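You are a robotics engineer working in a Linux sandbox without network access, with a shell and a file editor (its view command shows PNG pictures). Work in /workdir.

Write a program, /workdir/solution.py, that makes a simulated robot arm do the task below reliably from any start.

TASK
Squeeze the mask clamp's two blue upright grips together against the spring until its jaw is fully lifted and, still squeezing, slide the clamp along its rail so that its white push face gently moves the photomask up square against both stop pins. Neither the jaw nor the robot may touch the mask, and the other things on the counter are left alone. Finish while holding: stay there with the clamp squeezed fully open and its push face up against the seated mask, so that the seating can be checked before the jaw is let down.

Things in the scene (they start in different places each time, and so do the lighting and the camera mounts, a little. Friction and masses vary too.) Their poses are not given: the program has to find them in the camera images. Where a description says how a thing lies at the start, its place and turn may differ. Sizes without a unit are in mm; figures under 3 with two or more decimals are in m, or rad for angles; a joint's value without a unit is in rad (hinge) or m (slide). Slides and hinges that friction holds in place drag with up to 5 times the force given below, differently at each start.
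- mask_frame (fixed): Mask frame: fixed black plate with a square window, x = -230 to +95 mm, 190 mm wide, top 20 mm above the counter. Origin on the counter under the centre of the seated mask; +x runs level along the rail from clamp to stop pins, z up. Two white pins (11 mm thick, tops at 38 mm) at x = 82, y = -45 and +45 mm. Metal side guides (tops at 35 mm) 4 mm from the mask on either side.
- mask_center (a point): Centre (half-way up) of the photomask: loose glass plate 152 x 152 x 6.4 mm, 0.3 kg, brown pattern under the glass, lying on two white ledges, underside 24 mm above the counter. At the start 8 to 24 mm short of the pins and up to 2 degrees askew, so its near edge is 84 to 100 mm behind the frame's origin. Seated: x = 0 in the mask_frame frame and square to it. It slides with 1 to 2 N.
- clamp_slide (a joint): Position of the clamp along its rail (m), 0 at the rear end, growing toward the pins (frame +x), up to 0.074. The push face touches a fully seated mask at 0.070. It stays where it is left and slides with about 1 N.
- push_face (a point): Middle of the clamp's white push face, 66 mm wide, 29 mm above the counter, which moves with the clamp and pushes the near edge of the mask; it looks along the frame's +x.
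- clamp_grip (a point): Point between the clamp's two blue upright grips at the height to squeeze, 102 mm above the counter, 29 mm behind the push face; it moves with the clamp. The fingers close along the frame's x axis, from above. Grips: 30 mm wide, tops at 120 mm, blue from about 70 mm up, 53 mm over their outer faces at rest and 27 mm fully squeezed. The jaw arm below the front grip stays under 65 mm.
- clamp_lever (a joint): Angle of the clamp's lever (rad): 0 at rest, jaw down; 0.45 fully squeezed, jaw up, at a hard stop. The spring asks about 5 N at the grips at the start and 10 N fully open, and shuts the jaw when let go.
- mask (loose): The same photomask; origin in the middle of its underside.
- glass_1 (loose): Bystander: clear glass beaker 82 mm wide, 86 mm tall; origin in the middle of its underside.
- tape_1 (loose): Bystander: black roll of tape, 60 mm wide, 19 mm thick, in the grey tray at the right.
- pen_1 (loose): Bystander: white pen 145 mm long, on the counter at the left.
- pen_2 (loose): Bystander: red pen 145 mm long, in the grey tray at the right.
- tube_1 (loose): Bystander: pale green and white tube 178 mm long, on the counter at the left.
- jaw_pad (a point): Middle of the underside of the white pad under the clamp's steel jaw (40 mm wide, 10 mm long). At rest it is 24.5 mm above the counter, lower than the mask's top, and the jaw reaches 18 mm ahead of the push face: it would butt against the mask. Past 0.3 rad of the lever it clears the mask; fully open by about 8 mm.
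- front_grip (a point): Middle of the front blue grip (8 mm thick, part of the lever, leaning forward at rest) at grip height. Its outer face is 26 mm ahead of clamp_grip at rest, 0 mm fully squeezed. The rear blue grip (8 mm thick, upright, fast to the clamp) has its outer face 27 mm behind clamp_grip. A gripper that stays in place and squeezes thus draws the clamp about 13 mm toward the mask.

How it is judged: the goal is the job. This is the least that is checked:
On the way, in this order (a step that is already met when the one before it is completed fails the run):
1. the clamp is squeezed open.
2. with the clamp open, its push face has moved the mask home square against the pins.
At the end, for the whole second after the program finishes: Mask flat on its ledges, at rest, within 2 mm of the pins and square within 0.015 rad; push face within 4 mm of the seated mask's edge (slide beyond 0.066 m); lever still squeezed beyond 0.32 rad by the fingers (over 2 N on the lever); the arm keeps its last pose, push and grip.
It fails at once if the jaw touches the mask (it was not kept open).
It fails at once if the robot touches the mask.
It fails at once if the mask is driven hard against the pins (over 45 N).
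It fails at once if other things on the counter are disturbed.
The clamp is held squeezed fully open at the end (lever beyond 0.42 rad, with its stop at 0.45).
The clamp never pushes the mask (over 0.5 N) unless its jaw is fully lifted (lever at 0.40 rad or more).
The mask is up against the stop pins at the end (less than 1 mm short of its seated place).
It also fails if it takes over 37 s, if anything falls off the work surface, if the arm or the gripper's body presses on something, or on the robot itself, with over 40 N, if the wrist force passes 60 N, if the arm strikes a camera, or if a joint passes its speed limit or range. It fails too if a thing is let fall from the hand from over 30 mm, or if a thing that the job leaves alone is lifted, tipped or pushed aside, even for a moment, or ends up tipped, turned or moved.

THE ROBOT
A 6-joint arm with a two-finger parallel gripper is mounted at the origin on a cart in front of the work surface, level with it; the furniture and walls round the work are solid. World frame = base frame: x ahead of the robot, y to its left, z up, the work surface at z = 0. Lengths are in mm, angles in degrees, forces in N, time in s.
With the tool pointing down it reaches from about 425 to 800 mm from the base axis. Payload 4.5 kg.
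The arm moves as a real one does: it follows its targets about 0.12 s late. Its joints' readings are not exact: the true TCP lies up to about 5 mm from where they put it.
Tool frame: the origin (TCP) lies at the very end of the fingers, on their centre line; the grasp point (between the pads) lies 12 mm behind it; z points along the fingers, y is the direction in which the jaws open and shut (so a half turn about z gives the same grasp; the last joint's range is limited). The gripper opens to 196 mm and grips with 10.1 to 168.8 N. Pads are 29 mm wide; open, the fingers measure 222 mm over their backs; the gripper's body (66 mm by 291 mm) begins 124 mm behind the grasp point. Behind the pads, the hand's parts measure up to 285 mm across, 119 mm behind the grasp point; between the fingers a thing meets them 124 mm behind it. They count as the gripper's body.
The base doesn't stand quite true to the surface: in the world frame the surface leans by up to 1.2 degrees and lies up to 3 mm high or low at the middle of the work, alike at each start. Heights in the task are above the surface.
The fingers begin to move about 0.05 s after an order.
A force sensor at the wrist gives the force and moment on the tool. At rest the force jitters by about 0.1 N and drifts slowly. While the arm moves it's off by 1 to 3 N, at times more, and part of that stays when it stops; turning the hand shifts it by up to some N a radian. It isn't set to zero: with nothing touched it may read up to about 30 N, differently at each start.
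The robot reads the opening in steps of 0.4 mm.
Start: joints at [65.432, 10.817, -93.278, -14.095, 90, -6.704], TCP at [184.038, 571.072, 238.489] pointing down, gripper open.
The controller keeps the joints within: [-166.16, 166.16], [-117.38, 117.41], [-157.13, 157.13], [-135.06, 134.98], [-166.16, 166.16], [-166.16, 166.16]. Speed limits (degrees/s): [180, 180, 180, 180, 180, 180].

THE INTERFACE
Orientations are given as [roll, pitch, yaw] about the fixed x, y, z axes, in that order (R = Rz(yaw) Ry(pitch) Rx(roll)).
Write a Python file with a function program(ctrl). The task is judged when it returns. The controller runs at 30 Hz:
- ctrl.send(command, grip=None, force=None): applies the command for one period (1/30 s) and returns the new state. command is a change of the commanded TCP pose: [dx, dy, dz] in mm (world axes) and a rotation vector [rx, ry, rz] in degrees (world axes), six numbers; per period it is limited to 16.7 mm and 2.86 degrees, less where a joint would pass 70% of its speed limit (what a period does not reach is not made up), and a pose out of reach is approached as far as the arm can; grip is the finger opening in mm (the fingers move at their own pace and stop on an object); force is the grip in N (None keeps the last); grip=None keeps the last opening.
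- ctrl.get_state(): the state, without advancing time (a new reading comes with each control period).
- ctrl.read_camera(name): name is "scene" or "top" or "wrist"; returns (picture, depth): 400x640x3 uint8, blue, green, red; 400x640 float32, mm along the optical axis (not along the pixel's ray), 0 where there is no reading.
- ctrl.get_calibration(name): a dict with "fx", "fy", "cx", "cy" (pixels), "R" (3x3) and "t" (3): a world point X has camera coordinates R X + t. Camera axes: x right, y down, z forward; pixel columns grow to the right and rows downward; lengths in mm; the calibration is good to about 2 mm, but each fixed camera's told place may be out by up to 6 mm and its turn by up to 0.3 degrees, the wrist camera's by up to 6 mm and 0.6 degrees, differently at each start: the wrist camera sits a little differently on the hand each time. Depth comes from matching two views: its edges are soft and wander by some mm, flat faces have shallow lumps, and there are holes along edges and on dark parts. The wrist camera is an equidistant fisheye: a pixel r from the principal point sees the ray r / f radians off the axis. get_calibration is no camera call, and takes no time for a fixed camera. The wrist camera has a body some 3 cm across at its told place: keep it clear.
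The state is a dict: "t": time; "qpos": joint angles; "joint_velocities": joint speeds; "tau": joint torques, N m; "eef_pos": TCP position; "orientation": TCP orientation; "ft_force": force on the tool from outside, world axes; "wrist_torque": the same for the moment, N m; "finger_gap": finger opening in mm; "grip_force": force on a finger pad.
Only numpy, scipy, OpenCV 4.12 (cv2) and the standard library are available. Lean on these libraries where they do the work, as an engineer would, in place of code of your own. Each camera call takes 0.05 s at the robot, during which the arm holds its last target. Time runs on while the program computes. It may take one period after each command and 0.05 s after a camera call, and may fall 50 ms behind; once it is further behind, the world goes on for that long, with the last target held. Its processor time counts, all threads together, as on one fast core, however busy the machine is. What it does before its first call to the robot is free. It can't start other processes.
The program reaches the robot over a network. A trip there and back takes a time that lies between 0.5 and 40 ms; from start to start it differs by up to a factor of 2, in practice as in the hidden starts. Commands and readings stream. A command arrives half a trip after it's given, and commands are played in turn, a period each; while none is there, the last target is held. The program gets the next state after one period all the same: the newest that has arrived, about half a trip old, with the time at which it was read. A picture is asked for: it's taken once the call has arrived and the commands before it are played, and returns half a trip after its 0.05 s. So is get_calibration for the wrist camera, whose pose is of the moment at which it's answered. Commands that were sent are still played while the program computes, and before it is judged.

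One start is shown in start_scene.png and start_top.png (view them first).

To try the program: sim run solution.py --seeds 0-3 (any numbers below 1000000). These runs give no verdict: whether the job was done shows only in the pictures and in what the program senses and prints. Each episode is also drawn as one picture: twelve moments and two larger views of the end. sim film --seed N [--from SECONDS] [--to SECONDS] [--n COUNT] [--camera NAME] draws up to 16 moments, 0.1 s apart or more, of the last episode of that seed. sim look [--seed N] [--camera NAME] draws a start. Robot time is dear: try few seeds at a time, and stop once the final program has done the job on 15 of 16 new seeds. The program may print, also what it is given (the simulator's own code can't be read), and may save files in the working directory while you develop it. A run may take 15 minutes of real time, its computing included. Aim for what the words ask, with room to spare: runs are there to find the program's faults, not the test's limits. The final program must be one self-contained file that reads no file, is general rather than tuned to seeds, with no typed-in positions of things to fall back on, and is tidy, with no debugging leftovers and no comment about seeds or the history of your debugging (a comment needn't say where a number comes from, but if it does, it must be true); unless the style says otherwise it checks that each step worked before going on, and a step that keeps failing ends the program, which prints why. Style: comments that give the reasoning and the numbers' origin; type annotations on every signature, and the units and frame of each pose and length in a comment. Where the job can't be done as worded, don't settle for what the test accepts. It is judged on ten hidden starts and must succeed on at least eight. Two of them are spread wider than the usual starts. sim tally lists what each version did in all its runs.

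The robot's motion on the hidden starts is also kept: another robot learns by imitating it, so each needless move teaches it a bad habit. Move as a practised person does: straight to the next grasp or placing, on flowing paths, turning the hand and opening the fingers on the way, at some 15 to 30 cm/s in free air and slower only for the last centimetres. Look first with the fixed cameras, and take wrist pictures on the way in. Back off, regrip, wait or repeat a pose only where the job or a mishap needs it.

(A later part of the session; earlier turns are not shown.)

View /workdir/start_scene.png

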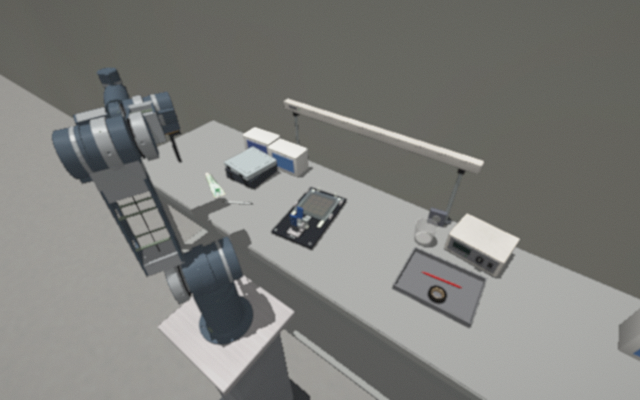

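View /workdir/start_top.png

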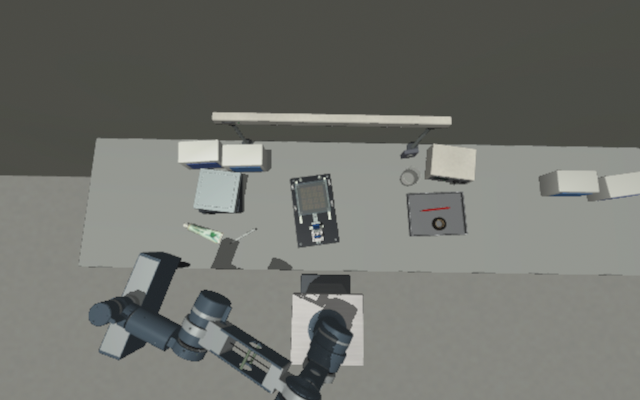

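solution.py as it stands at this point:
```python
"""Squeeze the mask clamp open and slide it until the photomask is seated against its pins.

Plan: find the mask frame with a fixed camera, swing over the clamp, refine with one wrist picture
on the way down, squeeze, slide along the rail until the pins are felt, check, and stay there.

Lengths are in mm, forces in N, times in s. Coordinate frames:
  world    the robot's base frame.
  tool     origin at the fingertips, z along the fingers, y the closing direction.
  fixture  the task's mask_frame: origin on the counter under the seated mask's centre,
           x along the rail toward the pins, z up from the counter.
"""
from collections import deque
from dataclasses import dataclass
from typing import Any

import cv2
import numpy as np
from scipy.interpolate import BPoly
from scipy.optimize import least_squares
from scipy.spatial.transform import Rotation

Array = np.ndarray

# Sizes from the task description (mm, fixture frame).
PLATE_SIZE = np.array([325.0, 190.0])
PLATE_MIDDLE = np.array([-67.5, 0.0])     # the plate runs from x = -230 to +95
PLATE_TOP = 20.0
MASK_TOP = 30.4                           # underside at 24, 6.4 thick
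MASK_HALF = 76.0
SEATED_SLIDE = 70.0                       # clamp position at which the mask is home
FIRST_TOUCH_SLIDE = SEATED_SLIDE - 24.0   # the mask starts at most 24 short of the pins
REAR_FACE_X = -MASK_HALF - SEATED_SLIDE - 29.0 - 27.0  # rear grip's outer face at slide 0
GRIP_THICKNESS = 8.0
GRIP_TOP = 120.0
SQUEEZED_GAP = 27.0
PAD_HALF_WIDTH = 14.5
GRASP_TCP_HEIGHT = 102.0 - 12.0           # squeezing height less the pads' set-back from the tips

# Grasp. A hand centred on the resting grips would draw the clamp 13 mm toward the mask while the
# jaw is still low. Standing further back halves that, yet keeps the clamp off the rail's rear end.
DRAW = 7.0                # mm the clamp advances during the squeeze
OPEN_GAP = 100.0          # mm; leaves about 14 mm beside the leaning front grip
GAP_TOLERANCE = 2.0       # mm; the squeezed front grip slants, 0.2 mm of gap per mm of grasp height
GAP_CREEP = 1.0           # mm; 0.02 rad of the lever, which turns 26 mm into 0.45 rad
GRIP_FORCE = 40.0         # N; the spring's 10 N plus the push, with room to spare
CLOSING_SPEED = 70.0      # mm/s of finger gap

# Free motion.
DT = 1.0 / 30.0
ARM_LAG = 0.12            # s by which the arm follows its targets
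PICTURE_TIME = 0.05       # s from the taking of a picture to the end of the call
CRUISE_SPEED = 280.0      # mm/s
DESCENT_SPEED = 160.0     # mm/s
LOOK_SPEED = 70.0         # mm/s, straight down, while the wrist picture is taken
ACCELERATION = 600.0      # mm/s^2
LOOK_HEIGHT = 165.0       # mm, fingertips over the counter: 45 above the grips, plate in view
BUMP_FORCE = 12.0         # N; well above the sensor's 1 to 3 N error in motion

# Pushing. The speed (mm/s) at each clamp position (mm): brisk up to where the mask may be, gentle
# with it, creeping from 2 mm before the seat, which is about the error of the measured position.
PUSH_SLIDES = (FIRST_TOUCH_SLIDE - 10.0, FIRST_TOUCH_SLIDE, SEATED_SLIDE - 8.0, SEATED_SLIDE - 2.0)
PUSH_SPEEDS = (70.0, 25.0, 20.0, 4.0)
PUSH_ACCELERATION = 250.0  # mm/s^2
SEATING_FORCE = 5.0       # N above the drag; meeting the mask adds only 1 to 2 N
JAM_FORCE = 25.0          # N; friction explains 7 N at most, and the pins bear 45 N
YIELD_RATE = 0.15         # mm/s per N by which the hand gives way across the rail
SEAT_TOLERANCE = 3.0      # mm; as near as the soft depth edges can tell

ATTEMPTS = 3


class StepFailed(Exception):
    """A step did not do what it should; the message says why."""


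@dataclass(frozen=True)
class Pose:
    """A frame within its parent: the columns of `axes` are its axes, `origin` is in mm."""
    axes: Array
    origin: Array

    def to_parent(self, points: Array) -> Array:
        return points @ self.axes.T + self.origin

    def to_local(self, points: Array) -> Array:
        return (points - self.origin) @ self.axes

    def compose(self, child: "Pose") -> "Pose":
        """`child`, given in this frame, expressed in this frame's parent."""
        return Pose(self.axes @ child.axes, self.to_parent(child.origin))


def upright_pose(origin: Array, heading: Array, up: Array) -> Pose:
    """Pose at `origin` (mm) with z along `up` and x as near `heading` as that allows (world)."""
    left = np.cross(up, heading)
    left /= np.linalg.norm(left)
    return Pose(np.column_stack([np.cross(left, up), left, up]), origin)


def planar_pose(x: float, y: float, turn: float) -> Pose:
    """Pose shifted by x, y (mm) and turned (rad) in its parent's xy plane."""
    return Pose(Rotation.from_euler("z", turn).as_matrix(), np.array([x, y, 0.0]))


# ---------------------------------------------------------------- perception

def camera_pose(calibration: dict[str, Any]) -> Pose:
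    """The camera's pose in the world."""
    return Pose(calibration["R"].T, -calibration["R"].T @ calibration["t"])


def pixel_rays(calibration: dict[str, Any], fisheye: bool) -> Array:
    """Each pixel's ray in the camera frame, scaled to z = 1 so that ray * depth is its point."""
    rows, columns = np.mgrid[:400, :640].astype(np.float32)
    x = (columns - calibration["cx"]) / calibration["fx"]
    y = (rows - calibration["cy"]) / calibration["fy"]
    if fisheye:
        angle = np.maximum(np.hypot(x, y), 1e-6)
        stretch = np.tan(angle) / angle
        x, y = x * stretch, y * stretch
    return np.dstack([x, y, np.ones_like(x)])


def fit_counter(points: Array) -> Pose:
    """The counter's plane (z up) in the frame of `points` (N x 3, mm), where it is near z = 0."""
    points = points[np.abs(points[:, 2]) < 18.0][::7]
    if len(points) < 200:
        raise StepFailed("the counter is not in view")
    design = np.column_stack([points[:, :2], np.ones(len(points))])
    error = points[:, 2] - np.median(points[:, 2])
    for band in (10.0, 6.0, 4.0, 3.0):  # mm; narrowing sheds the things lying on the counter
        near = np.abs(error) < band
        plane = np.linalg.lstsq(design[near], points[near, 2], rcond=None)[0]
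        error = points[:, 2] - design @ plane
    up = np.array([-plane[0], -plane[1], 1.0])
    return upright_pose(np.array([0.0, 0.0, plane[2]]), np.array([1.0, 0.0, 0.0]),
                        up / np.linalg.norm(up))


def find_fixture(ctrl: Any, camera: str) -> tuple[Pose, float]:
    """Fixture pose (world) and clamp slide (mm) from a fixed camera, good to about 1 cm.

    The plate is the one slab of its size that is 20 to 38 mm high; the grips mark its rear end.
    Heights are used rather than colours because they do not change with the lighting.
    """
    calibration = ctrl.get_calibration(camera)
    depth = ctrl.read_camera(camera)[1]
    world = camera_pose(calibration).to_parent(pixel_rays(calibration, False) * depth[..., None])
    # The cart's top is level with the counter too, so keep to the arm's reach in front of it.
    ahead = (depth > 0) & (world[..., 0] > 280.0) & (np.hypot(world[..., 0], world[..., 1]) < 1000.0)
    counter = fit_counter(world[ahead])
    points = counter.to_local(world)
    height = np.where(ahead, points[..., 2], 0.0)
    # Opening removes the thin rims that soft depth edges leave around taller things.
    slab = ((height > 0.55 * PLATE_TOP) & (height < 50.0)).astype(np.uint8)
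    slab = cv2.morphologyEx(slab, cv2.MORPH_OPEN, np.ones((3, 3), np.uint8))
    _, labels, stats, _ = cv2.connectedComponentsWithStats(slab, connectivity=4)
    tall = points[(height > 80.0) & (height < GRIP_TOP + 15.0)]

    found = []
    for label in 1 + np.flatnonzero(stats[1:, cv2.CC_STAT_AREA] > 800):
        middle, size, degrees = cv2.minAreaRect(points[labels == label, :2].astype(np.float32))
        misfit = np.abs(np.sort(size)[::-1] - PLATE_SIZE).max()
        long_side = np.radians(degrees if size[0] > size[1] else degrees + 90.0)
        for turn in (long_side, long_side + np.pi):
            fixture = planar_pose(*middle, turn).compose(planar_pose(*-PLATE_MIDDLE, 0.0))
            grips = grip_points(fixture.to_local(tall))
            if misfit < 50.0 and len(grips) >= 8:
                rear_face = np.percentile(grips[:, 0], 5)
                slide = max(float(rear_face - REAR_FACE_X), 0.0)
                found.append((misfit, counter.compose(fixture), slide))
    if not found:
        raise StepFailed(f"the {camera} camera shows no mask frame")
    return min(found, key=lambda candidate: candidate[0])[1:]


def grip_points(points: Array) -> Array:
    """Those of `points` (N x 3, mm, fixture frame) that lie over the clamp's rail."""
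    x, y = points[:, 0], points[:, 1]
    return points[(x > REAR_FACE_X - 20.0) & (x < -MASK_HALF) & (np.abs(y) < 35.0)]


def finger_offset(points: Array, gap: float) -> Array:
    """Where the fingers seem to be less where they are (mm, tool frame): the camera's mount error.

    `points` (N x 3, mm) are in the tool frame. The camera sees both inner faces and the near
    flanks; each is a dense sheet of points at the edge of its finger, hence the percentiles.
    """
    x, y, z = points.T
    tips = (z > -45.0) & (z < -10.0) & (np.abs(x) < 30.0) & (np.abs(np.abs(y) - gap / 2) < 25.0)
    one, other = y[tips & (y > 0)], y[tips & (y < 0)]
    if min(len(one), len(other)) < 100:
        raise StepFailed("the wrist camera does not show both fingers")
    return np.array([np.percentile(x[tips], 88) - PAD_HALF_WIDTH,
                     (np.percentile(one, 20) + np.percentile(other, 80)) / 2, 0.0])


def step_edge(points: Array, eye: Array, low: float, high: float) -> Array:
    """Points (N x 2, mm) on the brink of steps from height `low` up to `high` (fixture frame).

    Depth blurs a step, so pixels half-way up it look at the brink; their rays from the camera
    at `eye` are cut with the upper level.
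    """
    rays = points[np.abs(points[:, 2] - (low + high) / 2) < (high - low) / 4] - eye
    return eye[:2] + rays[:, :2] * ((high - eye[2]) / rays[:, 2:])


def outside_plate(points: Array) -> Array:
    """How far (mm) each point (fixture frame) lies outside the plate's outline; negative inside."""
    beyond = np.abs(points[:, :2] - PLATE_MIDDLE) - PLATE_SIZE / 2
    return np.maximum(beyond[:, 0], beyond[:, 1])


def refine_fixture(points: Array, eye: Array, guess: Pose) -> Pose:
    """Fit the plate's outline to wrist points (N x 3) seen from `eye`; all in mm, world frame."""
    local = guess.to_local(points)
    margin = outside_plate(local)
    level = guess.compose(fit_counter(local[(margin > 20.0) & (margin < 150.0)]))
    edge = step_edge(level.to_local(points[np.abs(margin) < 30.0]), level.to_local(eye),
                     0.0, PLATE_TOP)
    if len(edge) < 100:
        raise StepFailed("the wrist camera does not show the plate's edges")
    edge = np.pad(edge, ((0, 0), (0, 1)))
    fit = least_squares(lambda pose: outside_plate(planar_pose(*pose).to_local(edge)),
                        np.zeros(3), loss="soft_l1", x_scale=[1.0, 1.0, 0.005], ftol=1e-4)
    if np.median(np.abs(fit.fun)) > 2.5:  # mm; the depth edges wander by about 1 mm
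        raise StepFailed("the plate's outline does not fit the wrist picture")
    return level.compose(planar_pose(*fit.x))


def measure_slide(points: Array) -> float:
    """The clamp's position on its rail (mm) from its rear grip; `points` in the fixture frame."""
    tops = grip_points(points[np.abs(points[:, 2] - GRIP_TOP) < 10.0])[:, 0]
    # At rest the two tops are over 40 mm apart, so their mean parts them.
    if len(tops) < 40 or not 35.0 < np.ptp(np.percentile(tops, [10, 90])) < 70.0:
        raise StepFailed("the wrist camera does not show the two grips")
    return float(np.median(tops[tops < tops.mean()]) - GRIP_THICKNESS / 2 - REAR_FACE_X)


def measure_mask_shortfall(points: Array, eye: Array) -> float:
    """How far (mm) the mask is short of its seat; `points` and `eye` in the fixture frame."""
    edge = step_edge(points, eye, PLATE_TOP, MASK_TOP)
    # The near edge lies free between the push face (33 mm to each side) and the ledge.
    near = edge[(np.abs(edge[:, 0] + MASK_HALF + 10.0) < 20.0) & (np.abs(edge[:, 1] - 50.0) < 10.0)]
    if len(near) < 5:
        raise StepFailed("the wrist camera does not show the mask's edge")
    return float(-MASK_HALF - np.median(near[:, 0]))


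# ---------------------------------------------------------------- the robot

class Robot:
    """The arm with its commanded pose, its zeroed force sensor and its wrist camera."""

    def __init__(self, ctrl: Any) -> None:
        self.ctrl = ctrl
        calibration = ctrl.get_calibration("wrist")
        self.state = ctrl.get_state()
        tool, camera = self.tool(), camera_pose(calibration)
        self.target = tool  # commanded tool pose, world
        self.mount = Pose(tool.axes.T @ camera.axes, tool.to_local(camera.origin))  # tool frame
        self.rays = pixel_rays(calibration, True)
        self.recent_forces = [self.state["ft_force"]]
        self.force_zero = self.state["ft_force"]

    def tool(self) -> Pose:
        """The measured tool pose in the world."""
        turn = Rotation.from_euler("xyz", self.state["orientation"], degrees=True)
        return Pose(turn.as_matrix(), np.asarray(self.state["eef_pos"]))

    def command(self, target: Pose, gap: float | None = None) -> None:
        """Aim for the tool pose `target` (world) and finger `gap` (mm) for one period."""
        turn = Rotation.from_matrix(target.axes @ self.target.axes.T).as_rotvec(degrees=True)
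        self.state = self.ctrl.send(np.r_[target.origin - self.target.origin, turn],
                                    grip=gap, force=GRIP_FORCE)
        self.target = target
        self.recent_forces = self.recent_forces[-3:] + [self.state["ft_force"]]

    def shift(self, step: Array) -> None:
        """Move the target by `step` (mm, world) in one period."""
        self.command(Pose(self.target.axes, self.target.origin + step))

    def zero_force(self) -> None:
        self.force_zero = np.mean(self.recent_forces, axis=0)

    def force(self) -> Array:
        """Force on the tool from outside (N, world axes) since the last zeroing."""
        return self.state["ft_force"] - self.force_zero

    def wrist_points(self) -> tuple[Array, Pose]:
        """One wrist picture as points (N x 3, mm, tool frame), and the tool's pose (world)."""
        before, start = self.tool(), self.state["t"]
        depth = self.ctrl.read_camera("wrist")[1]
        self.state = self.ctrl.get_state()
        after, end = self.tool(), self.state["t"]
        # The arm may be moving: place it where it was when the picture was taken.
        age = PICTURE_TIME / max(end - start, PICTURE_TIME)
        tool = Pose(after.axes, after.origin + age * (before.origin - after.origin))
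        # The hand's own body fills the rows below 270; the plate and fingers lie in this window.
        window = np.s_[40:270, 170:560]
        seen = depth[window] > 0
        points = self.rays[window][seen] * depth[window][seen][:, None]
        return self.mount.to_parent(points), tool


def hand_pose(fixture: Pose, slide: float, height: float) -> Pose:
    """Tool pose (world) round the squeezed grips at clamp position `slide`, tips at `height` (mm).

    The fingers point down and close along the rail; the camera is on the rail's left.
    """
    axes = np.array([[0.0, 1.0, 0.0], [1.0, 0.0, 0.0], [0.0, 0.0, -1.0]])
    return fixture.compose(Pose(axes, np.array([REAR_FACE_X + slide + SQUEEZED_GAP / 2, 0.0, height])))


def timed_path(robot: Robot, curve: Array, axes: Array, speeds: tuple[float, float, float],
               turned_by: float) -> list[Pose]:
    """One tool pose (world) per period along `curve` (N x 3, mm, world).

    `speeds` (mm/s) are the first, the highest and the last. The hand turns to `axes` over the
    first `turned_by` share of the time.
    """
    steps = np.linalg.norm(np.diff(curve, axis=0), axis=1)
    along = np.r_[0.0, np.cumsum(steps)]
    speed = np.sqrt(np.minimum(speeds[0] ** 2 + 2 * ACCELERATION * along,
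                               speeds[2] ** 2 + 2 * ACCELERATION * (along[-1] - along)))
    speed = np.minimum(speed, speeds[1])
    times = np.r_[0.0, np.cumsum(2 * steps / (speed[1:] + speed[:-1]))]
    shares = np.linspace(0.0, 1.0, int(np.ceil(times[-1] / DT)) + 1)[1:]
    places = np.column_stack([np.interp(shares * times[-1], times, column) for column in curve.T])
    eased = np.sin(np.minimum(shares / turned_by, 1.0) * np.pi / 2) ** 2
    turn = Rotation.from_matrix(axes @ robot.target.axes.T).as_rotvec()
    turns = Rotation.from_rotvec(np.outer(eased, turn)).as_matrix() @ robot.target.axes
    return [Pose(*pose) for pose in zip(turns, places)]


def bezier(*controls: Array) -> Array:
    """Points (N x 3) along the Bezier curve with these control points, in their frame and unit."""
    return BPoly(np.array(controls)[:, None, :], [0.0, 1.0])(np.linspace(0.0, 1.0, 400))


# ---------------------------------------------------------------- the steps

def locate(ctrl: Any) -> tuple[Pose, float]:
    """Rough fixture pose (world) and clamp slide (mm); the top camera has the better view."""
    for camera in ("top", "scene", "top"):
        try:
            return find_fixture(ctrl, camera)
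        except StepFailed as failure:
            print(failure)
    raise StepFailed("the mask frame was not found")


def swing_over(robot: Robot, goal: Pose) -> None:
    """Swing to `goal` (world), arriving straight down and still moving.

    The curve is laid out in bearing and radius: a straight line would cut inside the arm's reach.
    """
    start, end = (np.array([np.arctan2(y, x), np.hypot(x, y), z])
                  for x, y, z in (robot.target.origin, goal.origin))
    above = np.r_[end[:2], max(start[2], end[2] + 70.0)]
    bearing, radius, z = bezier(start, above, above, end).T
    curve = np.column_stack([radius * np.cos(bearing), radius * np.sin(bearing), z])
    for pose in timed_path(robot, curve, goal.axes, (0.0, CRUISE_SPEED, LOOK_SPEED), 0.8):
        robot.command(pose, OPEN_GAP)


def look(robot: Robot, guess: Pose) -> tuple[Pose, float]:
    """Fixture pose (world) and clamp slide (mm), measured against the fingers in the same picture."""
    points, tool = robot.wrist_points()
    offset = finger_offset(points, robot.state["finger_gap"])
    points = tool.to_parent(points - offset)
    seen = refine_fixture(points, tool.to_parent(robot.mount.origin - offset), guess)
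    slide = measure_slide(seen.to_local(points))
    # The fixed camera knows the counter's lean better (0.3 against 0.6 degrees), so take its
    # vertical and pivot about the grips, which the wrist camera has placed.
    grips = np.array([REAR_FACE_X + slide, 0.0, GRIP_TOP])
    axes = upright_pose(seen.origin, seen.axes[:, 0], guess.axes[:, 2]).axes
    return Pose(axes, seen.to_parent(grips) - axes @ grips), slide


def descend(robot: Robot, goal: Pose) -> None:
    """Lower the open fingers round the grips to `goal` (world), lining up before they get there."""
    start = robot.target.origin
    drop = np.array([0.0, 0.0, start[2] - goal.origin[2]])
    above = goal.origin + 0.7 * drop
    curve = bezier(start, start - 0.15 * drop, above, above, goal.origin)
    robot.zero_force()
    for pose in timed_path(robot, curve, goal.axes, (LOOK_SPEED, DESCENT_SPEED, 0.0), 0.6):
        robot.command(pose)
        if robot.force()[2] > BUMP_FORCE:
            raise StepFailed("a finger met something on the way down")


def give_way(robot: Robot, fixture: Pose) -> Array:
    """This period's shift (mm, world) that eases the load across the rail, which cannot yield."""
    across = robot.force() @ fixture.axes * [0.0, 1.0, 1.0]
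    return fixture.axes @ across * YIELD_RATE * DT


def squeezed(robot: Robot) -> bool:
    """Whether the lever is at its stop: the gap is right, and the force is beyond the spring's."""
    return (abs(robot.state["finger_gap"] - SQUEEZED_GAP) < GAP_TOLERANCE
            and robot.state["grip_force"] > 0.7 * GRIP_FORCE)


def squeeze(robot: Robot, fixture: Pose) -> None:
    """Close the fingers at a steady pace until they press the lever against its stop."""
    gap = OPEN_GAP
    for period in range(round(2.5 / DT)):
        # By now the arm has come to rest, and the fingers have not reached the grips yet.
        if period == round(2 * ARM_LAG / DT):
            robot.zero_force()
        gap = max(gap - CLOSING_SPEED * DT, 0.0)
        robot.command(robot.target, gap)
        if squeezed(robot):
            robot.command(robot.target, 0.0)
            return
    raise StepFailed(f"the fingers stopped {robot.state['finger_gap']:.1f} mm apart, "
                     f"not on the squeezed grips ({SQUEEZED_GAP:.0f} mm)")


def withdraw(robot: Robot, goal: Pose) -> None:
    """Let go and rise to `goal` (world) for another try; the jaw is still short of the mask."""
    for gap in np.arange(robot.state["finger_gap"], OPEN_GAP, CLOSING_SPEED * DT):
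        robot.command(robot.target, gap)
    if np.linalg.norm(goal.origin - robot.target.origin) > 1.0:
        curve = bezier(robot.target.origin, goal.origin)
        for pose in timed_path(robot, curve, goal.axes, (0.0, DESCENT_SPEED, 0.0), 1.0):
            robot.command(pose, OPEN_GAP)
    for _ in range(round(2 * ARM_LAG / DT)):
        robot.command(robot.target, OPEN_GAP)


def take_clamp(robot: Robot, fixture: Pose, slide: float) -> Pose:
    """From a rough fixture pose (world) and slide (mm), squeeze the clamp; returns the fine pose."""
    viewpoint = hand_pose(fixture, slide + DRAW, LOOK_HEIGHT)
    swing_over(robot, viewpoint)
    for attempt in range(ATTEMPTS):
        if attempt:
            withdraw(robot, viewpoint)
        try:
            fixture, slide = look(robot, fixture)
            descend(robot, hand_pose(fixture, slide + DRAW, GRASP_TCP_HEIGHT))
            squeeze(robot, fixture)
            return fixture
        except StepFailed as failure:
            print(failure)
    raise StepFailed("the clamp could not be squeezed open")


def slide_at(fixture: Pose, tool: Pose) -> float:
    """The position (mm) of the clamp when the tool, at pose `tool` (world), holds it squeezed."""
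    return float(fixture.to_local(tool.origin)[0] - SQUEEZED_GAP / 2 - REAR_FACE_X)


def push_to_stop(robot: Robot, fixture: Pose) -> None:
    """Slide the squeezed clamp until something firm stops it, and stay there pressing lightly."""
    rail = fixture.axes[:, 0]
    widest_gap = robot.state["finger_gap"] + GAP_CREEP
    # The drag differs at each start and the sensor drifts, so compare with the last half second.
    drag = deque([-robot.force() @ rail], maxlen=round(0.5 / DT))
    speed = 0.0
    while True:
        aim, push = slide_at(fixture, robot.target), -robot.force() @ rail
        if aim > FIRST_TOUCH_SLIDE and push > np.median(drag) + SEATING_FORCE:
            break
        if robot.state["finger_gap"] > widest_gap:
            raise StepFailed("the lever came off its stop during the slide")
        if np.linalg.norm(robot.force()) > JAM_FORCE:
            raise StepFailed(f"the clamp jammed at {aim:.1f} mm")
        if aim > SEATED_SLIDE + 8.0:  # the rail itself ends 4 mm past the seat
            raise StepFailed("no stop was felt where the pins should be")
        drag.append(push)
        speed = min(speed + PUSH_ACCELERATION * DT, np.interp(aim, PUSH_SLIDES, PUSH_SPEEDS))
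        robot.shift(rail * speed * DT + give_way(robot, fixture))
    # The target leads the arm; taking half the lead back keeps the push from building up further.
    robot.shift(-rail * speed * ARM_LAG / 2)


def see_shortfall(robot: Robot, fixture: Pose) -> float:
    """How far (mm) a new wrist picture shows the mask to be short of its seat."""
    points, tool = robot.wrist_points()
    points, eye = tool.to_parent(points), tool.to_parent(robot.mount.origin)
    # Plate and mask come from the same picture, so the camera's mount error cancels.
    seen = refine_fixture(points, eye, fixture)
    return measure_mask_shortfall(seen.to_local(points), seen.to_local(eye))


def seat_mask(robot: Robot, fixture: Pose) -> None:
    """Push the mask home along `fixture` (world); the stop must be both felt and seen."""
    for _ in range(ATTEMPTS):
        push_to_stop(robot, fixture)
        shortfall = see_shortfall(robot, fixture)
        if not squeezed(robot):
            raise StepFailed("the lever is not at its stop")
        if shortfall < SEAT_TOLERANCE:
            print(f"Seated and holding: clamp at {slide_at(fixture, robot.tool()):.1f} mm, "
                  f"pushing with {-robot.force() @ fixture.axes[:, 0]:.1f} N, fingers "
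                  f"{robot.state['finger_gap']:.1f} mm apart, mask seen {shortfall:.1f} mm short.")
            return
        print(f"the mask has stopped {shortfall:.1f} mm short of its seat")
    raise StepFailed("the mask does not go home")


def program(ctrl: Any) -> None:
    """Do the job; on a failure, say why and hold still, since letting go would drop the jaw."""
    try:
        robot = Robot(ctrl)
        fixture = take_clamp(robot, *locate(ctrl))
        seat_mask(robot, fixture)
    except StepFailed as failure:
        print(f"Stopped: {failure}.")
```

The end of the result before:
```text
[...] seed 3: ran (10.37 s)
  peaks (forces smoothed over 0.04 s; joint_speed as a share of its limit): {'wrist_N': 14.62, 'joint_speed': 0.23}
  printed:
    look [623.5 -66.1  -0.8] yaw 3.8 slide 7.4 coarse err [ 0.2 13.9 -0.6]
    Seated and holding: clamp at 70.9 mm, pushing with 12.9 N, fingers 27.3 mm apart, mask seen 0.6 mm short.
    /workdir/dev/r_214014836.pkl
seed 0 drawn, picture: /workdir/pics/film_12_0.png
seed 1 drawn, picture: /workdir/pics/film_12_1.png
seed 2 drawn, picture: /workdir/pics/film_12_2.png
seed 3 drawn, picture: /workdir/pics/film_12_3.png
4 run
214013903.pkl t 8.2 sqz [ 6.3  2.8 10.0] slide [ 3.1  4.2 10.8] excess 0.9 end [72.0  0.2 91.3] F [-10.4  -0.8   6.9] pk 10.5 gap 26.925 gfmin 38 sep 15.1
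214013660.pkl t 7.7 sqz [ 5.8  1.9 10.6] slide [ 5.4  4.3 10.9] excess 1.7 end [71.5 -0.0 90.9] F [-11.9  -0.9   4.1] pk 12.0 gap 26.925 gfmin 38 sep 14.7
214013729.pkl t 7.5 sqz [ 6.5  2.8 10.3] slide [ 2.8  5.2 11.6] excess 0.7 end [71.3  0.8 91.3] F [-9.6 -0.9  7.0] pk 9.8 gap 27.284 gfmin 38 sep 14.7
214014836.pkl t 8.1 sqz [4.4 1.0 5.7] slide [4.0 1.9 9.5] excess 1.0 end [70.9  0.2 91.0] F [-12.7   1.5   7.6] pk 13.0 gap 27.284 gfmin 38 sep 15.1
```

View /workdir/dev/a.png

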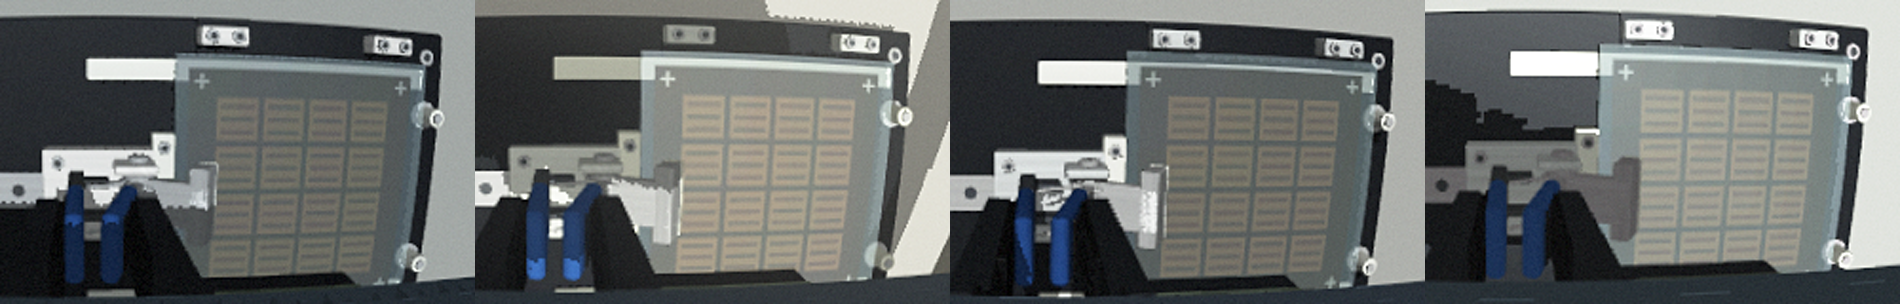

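```bash
cd /workdir; python3 - <<'E'
s=open('solution.py').read()
def rep(a,b):
    global s
    assert s.count(a)==1,a
    s=s.replace(a,b)
rep('''with it, creeping from 2 mm before the seat, which is about the error of the measured position.''','''with it, and creeping at the seat, because arm and clamp are stiff (some 25 N per mm).''')
rep('SEATED_SLIDE - 8.0, SEATED_SLIDE - 2.0)','SEATED_SLIDE - 7.0, SEATED_SLIDE - 1.0)')
rep('leaves about 14 mm beside','leaves over 10 mm beside')
rep('# mm; 0.02 rad of the lever, which turns 26 mm into 0.45 rad','# mm; under 0.02 rad of the lever, whose 0.45 rad are 26 mm of gap')
rep('''    ahead = (depth > 0) & (world[..., 0] > 280.0) & (np.hypot(world[..., 0], world[..., 1]) < 1000.0)''','''    ahead = (depth > 0) & (world[..., 0] > 280.0) & (np.linalg.norm(world, axis=2) < 1000.0)''')
rep('''so keep to the arm's reach in front of it.''','''so keep to the work area in front of it.''')
rep('''    return fixture.compose(Pose(axes, np.array([REAR_FACE_X + slide + SQUEEZED_GAP / 2, 0.0, height])))''','''    place = np.array([REAR_FACE_X + slide + SQUEEZED_GAP / 2, 0.0, height])
    return fixture.compose(Pose(axes, place))''')
rep('''    # The target leads''','''    # The target leads''')
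rep('''def program(ctrl: Any) -> None:
    """Do the job; on a failure, say why and hold still, since letting go would drop the jaw."""''','''def program(ctrl: Any) -> None:
    """Do the job; on a failure, say why and hold still, since letting go would drop the jaw."""''')
rep('''    """Close the fingers at a steady pace until they press the lever against its stop."""''','''    """Close the fingers at a steady pace until they press the lever against its stop."""''')
rep('def squeeze(robot: Robot, fixture: Pose)','def squeeze(robot: Robot)')
rep('squeeze(robot, fixture)','squeeze(robot)')
rep('''            robot.command(robot.target, 0.0)
''','''            robot.command(robot.target, 0.0)  # from here on the force, not the gap, sets the grip
''')
rep('''until something firm stops it, and stay there pressing lightly."""''','''along `fixture` (world) to a firm stop, and press there lightly."""''')
rep('''shows the mask to be short of its seat."""
    points, tool''','''shows the mask short of its seat in `fixture` (world)."""
    points, tool''')
open('solution.py','w').write(s)
E
sed -n 1,75p solution.py; sed -n '/^# -* the robot/,$p' solution.py; awk 'length>101' solution.py; sim run solution.py --seeds 100-107
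```

```text
"""Squeeze the mask clamp open and slide it until the photomask is seated against its pins.

Plan: find the mask frame with a fixed camera, swing over the clamp, refine with one wrist picture
on the way down, squeeze, slide along the rail until the pins are felt, check, and stay there.

Lengths are in mm, forces in N, times in s. Coordinate frames:
  world    the robot's base frame.
  tool     origin at the fingertips, z along the fingers, y the closing direction.
  fixture  the task's mask_frame: origin on the counter under the seated mask's centre,
           x along the rail toward the pins, z up from the counter.
"""
from collections import deque
from dataclasses import dataclass
from typing import Any

import cv2
import numpy as np
from scipy.interpolate import BPoly
from scipy.optimize import least_squares
from scipy.spatial.transform import Rotation

Array = np.ndarray

# Sizes from the task description (mm, fixture frame).
PLATE_SIZE = np.array([325.0, 190.0])
PLATE_MIDDLE = np.array([-67.5, 0.0])     # the plate runs from x = -230 to +95
PLATE_TOP = 20.0
MASK_TOP = 30.4                           # underside at 24, 6.4 thick
MASK_HALF = 76.0
SEATED_SLIDE = 70.0                       # clamp position at which the mask is home
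FIRST_TOUCH_SLIDE = SEATED_SLIDE - 24.0   # the mask starts at most 24 short of the pins
REAR_FACE_X = -MASK_HALF - SEATED_SLIDE - 29.0 - 27.0  # rear grip's outer face at slide 0
GRIP_THICKNESS = 8.0
GRIP_TOP = 120.0
SQUEEZED_GAP = 27.0
PAD_HALF_WIDTH = 14.5
GRASP_TCP_HEIGHT = 102.0 - 12.0           # squeezing height less the pads' set-back from the tips

# Grasp. A hand centred on the resting grips would draw the clamp 13 mm toward the mask while the
# jaw is still low. Standing further back halves that, yet keeps the clamp off the rail's rear end.
DRAW = 7.0                # mm the clamp advances during the squeeze
OPEN_GAP = 100.0          # mm; leaves over 10 mm beside the leaning front grip
GAP_TOLERANCE = 2.0       # mm; the squeezed front grip slants, 0.2 mm of gap per mm of grasp height
GAP_CREEP = 1.0           # mm; under 0.02 rad of the lever, whose 0.45 rad are 26 mm of gap
GRIP_FORCE = 40.0         # N; the spring's 10 N plus the push, with room to spare
CLOSING_SPEED = 70.0      # mm/s of finger gap

# Free motion.
DT = 1.0 / 30.0
ARM_LAG = 0.12            # s by which the arm follows its targets
PICTURE_TIME = 0.05       # s from the taking of a picture to the end of the call
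CRUISE_SPEED = 280.0      # mm/s
DESCENT_SPEED = 160.0     # mm/s
LOOK_SPEED = 70.0         # mm/s, straight down, while the wrist picture is taken
ACCELERATION = 600.0      # mm/s^2
LOOK_HEIGHT = 165.0       # mm, fingertips over the counter: 45 above the grips, plate in view
BUMP_FORCE = 12.0         # N; well above the sensor's 1 to 3 N error in motion

# Pushing. The speed (mm/s) at each clamp position (mm): brisk up to where the mask may be, gentle
# with it, and creeping at the seat, because arm and clamp are stiff (some 25 N per mm).
PUSH_SLIDES = (FIRST_TOUCH_SLIDE - 10.0, FIRST_TOUCH_SLIDE, SEATED_SLIDE - 7.0, SEATED_SLIDE - 1.0)
PUSH_SPEEDS = (70.0, 25.0, 20.0, 4.0)
PUSH_ACCELERATION = 250.0  # mm/s^2
SEATING_FORCE = 5.0       # N above the drag; meeting the mask adds only 1 to 2 N
JAM_FORCE = 25.0          # N; friction explains 7 N at most, and the pins bear 45 N
YIELD_RATE = 0.15         # mm/s per N by which the hand gives way across the rail
SEAT_TOLERANCE = 3.0      # mm; as near as the soft depth edges can tell

ATTEMPTS = 3


class StepFailed(Exception):
    """A step did not do what it should; the message says why."""


# ---------------------------------------------------------------- the robot

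class Robot:
    """The arm with its commanded pose, its zeroed force sensor and its wrist camera."""

    def __init__(self, ctrl: Any) -> None:
        self.ctrl = ctrl
        calibration = ctrl.get_calibration("wrist")
        self.state = ctrl.get_state()
        tool, camera = self.tool(), camera_pose(calibration)
        self.target = tool  # commanded tool pose, world
        self.mount = Pose(tool.axes.T @ camera.axes, tool.to_local(camera.origin))  # tool frame
        self.rays = pixel_rays(calibration, True)
        self.recent_forces = [self.state["ft_force"]]
        self.force_zero = self.state["ft_force"]

    def tool(self) -> Pose:
        """The measured tool pose in the world."""
        turn = Rotation.from_euler("xyz", self.state["orientation"], degrees=True)
        return Pose(turn.as_matrix(), np.asarray(self.state["eef_pos"]))

    def command(self, target: Pose, gap: float | None = None) -> None:
        """Aim for the tool pose `target` (world) and finger `gap` (mm) for one period."""
        turn = Rotation.from_matrix(target.axes @ self.target.axes.T).as_rotvec(degrees=True)
        self.state = self.ctrl.send(np.r_[target.origin - self.target.origin, turn],
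                                    grip=gap, force=GRIP_FORCE)
        self.target = target
        self.recent_forces = self.recent_forces[-3:] + [self.state["ft_force"]]

    def shift(self, step: Array) -> None:
        """Move the target by `step` (mm, world) in one period."""
        self.command(Pose(self.target.axes, self.target.origin + step))

    def zero_force(self) -> None:
        self.force_zero = np.mean(self.recent_forces, axis=0)

    def force(self) -> Array:
        """Force on the tool from outside (N, world axes) since the last zeroing."""
        return self.state["ft_force"] - self.force_zero

    def wrist_points(self) -> tuple[Array, Pose]:
        """One wrist picture as points (N x 3, mm, tool frame), and the tool's pose (world)."""
        before, start = self.tool(), self.state["t"]
        depth = self.ctrl.read_camera("wrist")[1]
        self.state = self.ctrl.get_state()
        after, end = self.tool(), self.state["t"]
        # The arm may be moving: place it where it was when the picture was taken.
        age = PICTURE_TIME / max(end - start, PICTURE_TIME)
        tool = Pose(after.axes, after.origin + age * (before.origin - after.origin))
        # The hand's own body fills the rows below 270; the plate and fingers lie in this window.
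        window = np.s_[40:270, 170:560]
        seen = depth[window] > 0
        points = self.rays[window][seen] * depth[window][seen][:, None]
        return self.mount.to_parent(points), tool


def hand_pose(fixture: Pose, slide: float, height: float) -> Pose:
    """Tool pose (world) round the squeezed grips at clamp position `slide`, tips at `height` (mm).

    The fingers point down and close along the rail; the camera is on the rail's left.
    """
    axes = np.array([[0.0, 1.0, 0.0], [1.0, 0.0, 0.0], [0.0, 0.0, -1.0]])
    place = np.array([REAR_FACE_X + slide + SQUEEZED_GAP / 2, 0.0, height])
    return fixture.compose(Pose(axes, place))


def timed_path(robot: Robot, curve: Array, axes: Array, speeds: tuple[float, float, float],
               turned_by: float) -> list[Pose]:
    """One tool pose (world) per period along `curve` (N x 3, mm, world).

    `speeds` (mm/s) are the first, the highest and the last. The hand turns to `axes` over the
    first `turned_by` share of the time.
    """
    steps = np.linalg.norm(np.diff(curve, axis=0), axis=1)
    along = np.r_[0.0, np.cumsum(steps)]
    speed = np.sqrt(np.minimum(speeds[0] ** 2 + 2 * ACCELERATION * along,
                               speeds[2] ** 2 + 2 * ACCELERATION * (along[-1] - along)))
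    speed = np.minimum(speed, speeds[1])
    times = np.r_[0.0, np.cumsum(2 * steps / (speed[1:] + speed[:-1]))]
    shares = np.linspace(0.0, 1.0, int(np.ceil(times[-1] / DT)) + 1)[1:]
    places = np.column_stack([np.interp(shares * times[-1], times, column) for column in curve.T])
    eased = np.sin(np.minimum(shares / turned_by, 1.0) * np.pi / 2) ** 2
    turn = Rotation.from_matrix(axes @ robot.target.axes.T).as_rotvec()
    turns = Rotation.from_rotvec(np.outer(eased, turn)).as_matrix() @ robot.target.axes
    return [Pose(*pose) for pose in zip(turns, places)]


def bezier(*controls: Array) -> Array:
    """Points (N x 3) along the Bezier curve with these control points, in their frame and unit."""
    return BPoly(np.array(controls)[:, None, :], [0.0, 1.0])(np.linspace(0.0, 1.0, 400))


# ---------------------------------------------------------------- the steps

def locate(ctrl: Any) -> tuple[Pose, float]:
    """Rough fixture pose (world) and clamp slide (mm); the top camera has the better view."""
    for camera in ("top", "scene", "top"):
        try:
            return find_fixture(ctrl, camera)
        except StepFailed as failure:
            print(failure)
    raise StepFailed("the mask frame was not found")


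def swing_over(robot: Robot, goal: Pose) -> None:
    """Swing to `goal` (world), arriving straight down and still moving.

    The curve is laid out in bearing and radius: a straight line would cut inside the arm's reach.
    """
    start, end = (np.array([np.arctan2(y, x), np.hypot(x, y), z])
                  for x, y, z in (robot.target.origin, goal.origin))
    above = np.r_[end[:2], max(start[2], end[2] + 70.0)]
    bearing, radius, z = bezier(start, above, above, end).T
    curve = np.column_stack([radius * np.cos(bearing), radius * np.sin(bearing), z])
    for pose in timed_path(robot, curve, goal.axes, (0.0, CRUISE_SPEED, LOOK_SPEED), 0.8):
        robot.command(pose, OPEN_GAP)


def look(robot: Robot, guess: Pose) -> tuple[Pose, float]:
    """Fixture pose (world) and clamp slide (mm), measured against the fingers in the same picture."""
    points, tool = robot.wrist_points()
    offset = finger_offset(points, robot.state["finger_gap"])
    points = tool.to_parent(points - offset)
    seen = refine_fixture(points, tool.to_parent(robot.mount.origin - offset), guess)
    slide = measure_slide(seen.to_local(points))
    # The fixed camera knows the counter's lean better (0.3 against 0.6 degrees), so take its
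    # vertical and pivot about the grips, which the wrist camera has placed.
    grips = np.array([REAR_FACE_X + slide, 0.0, GRIP_TOP])
    axes = upright_pose(seen.origin, seen.axes[:, 0], guess.axes[:, 2]).axes
    return Pose(axes, seen.to_parent(grips) - axes @ grips), slide


def descend(robot: Robot, goal: Pose) -> None:
    """Lower the open fingers round the grips to `goal` (world), lining up before they get there."""
    start = robot.target.origin
    drop = np.array([0.0, 0.0, start[2] - goal.origin[2]])
    above = goal.origin + 0.7 * drop
    curve = bezier(start, start - 0.15 * drop, above, above, goal.origin)
    robot.zero_force()
    for pose in timed_path(robot, curve, goal.axes, (LOOK_SPEED, DESCENT_SPEED, 0.0), 0.6):
        robot.command(pose)
        if robot.force()[2] > BUMP_FORCE:
            raise StepFailed("a finger met something on the way down")


def give_way(robot: Robot, fixture: Pose) -> Array:
    """This period's shift (mm, world) that eases the load across the rail, which cannot yield."""
    across = robot.force() @ fixture.axes * [0.0, 1.0, 1.0]
    return fixture.axes @ across * YIELD_RATE * DT


def squeezed(robot: Robot) -> bool:
    """Whether the lever is at its stop: the gap is right, and the force is beyond the spring's."""
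    return (abs(robot.state["finger_gap"] - SQUEEZED_GAP) < GAP_TOLERANCE
            and robot.state["grip_force"] > 0.7 * GRIP_FORCE)


def squeeze(robot: Robot) -> None:
    """Close the fingers at a steady pace until they press the lever against its stop."""
    gap = OPEN_GAP
    for period in range(round(2.5 / DT)):
        # By now the arm has come to rest, and the fingers have not reached the grips yet.
        if period == round(2 * ARM_LAG / DT):
            robot.zero_force()
        gap = max(gap - CLOSING_SPEED * DT, 0.0)
        robot.command(robot.target, gap)
        if squeezed(robot):
            robot.command(robot.target, 0.0)  # from here on the force, not the gap, sets the grip
            return
    raise StepFailed(f"the fingers stopped {robot.state['finger_gap']:.1f} mm apart, "
                     f"not on the squeezed grips ({SQUEEZED_GAP:.0f} mm)")


def withdraw(robot: Robot, goal: Pose) -> None:
    """Let go and rise to `goal` (world) for another try; the jaw is still short of the mask."""
    for gap in np.arange(robot.state["finger_gap"], OPEN_GAP, CLOSING_SPEED * DT):
        robot.command(robot.target, gap)
    if np.linalg.norm(goal.origin - robot.target.origin) > 1.0:
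        curve = bezier(robot.target.origin, goal.origin)
        for pose in timed_path(robot, curve, goal.axes, (0.0, DESCENT_SPEED, 0.0), 1.0):
            robot.command(pose, OPEN_GAP)
    for _ in range(round(2 * ARM_LAG / DT)):
        robot.command(robot.target, OPEN_GAP)


def take_clamp(robot: Robot, fixture: Pose, slide: float) -> Pose:
    """From a rough fixture pose (world) and slide (mm), squeeze the clamp; returns the fine pose."""
    viewpoint = hand_pose(fixture, slide + DRAW, LOOK_HEIGHT)
    swing_over(robot, viewpoint)
    for attempt in range(ATTEMPTS):
        if attempt:
            withdraw(robot, viewpoint)
        try:
            fixture, slide = look(robot, fixture)
            descend(robot, hand_pose(fixture, slide + DRAW, GRASP_TCP_HEIGHT))
            squeeze(robot)
            return fixture
        except StepFailed as failure:
            print(failure)
    raise StepFailed("the clamp could not be squeezed open")


def slide_at(fixture: Pose, tool: Pose) -> float:
    """The position (mm) of the clamp when the tool, at pose `tool` (world), holds it squeezed."""
    return float(fixture.to_local(tool.origin)[0] - SQUEEZED_GAP / 2 - REAR_FACE_X)


def push_to_stop(robot: Robot, fixture: Pose) -> None:
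    """Slide the squeezed clamp along `fixture` (world) to a firm stop, and press there lightly."""
    rail = fixture.axes[:, 0]
    widest_gap = robot.state["finger_gap"] + GAP_CREEP
    # The drag differs at each start and the sensor drifts, so compare with the last half second.
    drag = deque([-robot.force() @ rail], maxlen=round(0.5 / DT))
    speed = 0.0
    while True:
        aim, push = slide_at(fixture, robot.target), -robot.force() @ rail
        if aim > FIRST_TOUCH_SLIDE and push > np.median(drag) + SEATING_FORCE:
            break
        if robot.state["finger_gap"] > widest_gap:
            raise StepFailed("the lever came off its stop during the slide")
        if np.linalg.norm(robot.force()) > JAM_FORCE:
            raise StepFailed(f"the clamp jammed at {aim:.1f} mm")
        if aim > SEATED_SLIDE + 8.0:  # the rail itself ends 4 mm past the seat
            raise StepFailed("no stop was felt where the pins should be")
        drag.append(push)
        speed = min(speed + PUSH_ACCELERATION * DT, np.interp(aim, PUSH_SLIDES, PUSH_SPEEDS))
        robot.shift(rail * speed * DT + give_way(robot, fixture))
    # The target leads the arm; taking half the lead back keeps the push from building up further.
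    robot.shift(-rail * speed * ARM_LAG / 2)


def see_shortfall(robot: Robot, fixture: Pose) -> float:
    """How far (mm) a new wrist picture shows the mask short of its seat in `fixture` (world)."""
    points, tool = robot.wrist_points()
    points, eye = tool.to_parent(points), tool.to_parent(robot.mount.origin)
    # Plate and mask come from the same picture, so the camera's mount error cancels.
    seen = refine_fixture(points, eye, fixture)
    return measure_mask_shortfall(seen.to_local(points), seen.to_local(eye))


def seat_mask(robot: Robot, fixture: Pose) -> None:
    """Push the mask home along `fixture` (world); the stop must be both felt and seen."""
    for _ in range(ATTEMPTS):
        push_to_stop(robot, fixture)
        shortfall = see_shortfall(robot, fixture)
        if not squeezed(robot):
            raise StepFailed("the lever is not at its stop")
        if shortfall < SEAT_TOLERANCE:
            print(f"Seated and holding: clamp at {slide_at(fixture, robot.tool()):.1f} mm, "
                  f"pushing with {-robot.force() @ fixture.axes[:, 0]:.1f} N, fingers "
                  f"{robot.state['finger_gap']:.1f} mm apart, mask seen {shortfall:.1f} mm short.")
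            return
        print(f"the mask has stopped {shortfall:.1f} mm short of its seat")
    raise StepFailed("the mask does not go home")


def program(ctrl: Any) -> None:
    """Do the job; on a failure, say why and hold still, since letting go would drop the jaw."""
    try:
        robot = Robot(ctrl)
        fixture = take_clamp(robot, *locate(ctrl))
        seat_mask(robot, fixture)
    except StepFailed as failure:
        print(f"Stopped: {failure}.")
    """Fixture pose (world) and clamp slide (mm), measured against the fingers in the same picture."""
seed 100: ran (8.08 s)
  peaks (forces smoothed over 0.04 s; joint_speed as a share of its limit): {'wrist_N': 13.55, 'joint_speed': 0.21}
  printed:
    Seated and holding: clamp at 70.9 mm, pushing with 11.6 N, fingers 27.6 mm apart, mask seen -0.1 mm short.
seed 101: ran (8.49 s)
  peaks (forces smoothed over 0.04 s; joint_speed as a share of its limit): {'wrist_N': 11.25, 'joint_speed': 0.24}
  printed:
    Seated and holding: clamp at 70.6 mm, pushing with 10.4 N, fingers 27.3 mm apart, mask seen 0.2 mm short.
seed 102: ran (9.19 s)
  peaks (forces smoothed over 0.04 s; joint_speed as a share of its limit): {'wrist_N': 12.78, 'joint_speed': 0.21}
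  printed:
    Stopped: the lever is not at its stop.
seed 103: ran (9.52 s)
  peaks (forces smoothed over 0.04 s; joint_speed as a share of its limit): {'wrist_N': 16.1, 'joint_speed': 0.26}
  printed:
    Seated and holding: clamp at 70.3 mm, pushing with 11.3 N, fingers 27.6 mm apart, mask seen -0.4 mm short.
seed 104: ran (8.62 s)
  peaks (forces smoothed over 0.04 s; joint_speed as a share of its limit): {'wrist_N': 16.34, 'joint_speed': 0.21}
  printed:
    Seated and holding: clamp at 71.1 mm, pushing with 14.1 N, fingers 27.3 mm apart, mask seen 0.8 mm short.
seed 105: ran (8.65 s)
  peaks (forces smoothed over 0.04 s; joint_speed as a share of its limit): {'wrist_N': 11.9, 'joint_speed': 0.22}
  printed:
    Seated and holding: clamp at 71.2 mm, pushing with 11.6 N, fingers 27.3 mm apart, mask seen -0.3 mm short.
seed 106: ran (9.38 s)
  peaks (forces smoothed over 0.04 s; joint_speed as a share of its limit): {'wrist_N': 14.51, 'joint_speed': 0.21}
  printed:
    Seated and holding: clamp at 70.9 mm, pushing with 12.5 N, fingers 26.9 mm apart, mask seen 0.3 mm short.
seed 107: ran (9.08 s)
  peaks (forces smoothed over 0.04 s; joint_speed as a share of its limit): {'wrist_N': 10.19, 'joint_speed': 0.25}
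  printed:
    Seated and holding: clamp at 71.3 mm, pushing with 9.6 N, fingers 28.0 mm apart, mask seen 0.1 mm short.
seed 100 drawn, picture: /workdir/pics/film_20_100.png
seed 101 drawn, picture: /workdir/pics/film_20_101.png
seed 102 drawn, picture: /workdir/pics/film_20_102.png
seed 103 drawn, picture: /workdir/pics/film_20_103.png
seed 104 drawn, picture: /workdir/pics/film_20_104.png
seed 105 drawn, picture: /workdir/pics/film_20_105.png
seed 106 drawn, picture: /workdir/pics/film_20_106.png
seed 107 drawn, picture: /workdir/pics/film_20_107.png
8 run
```

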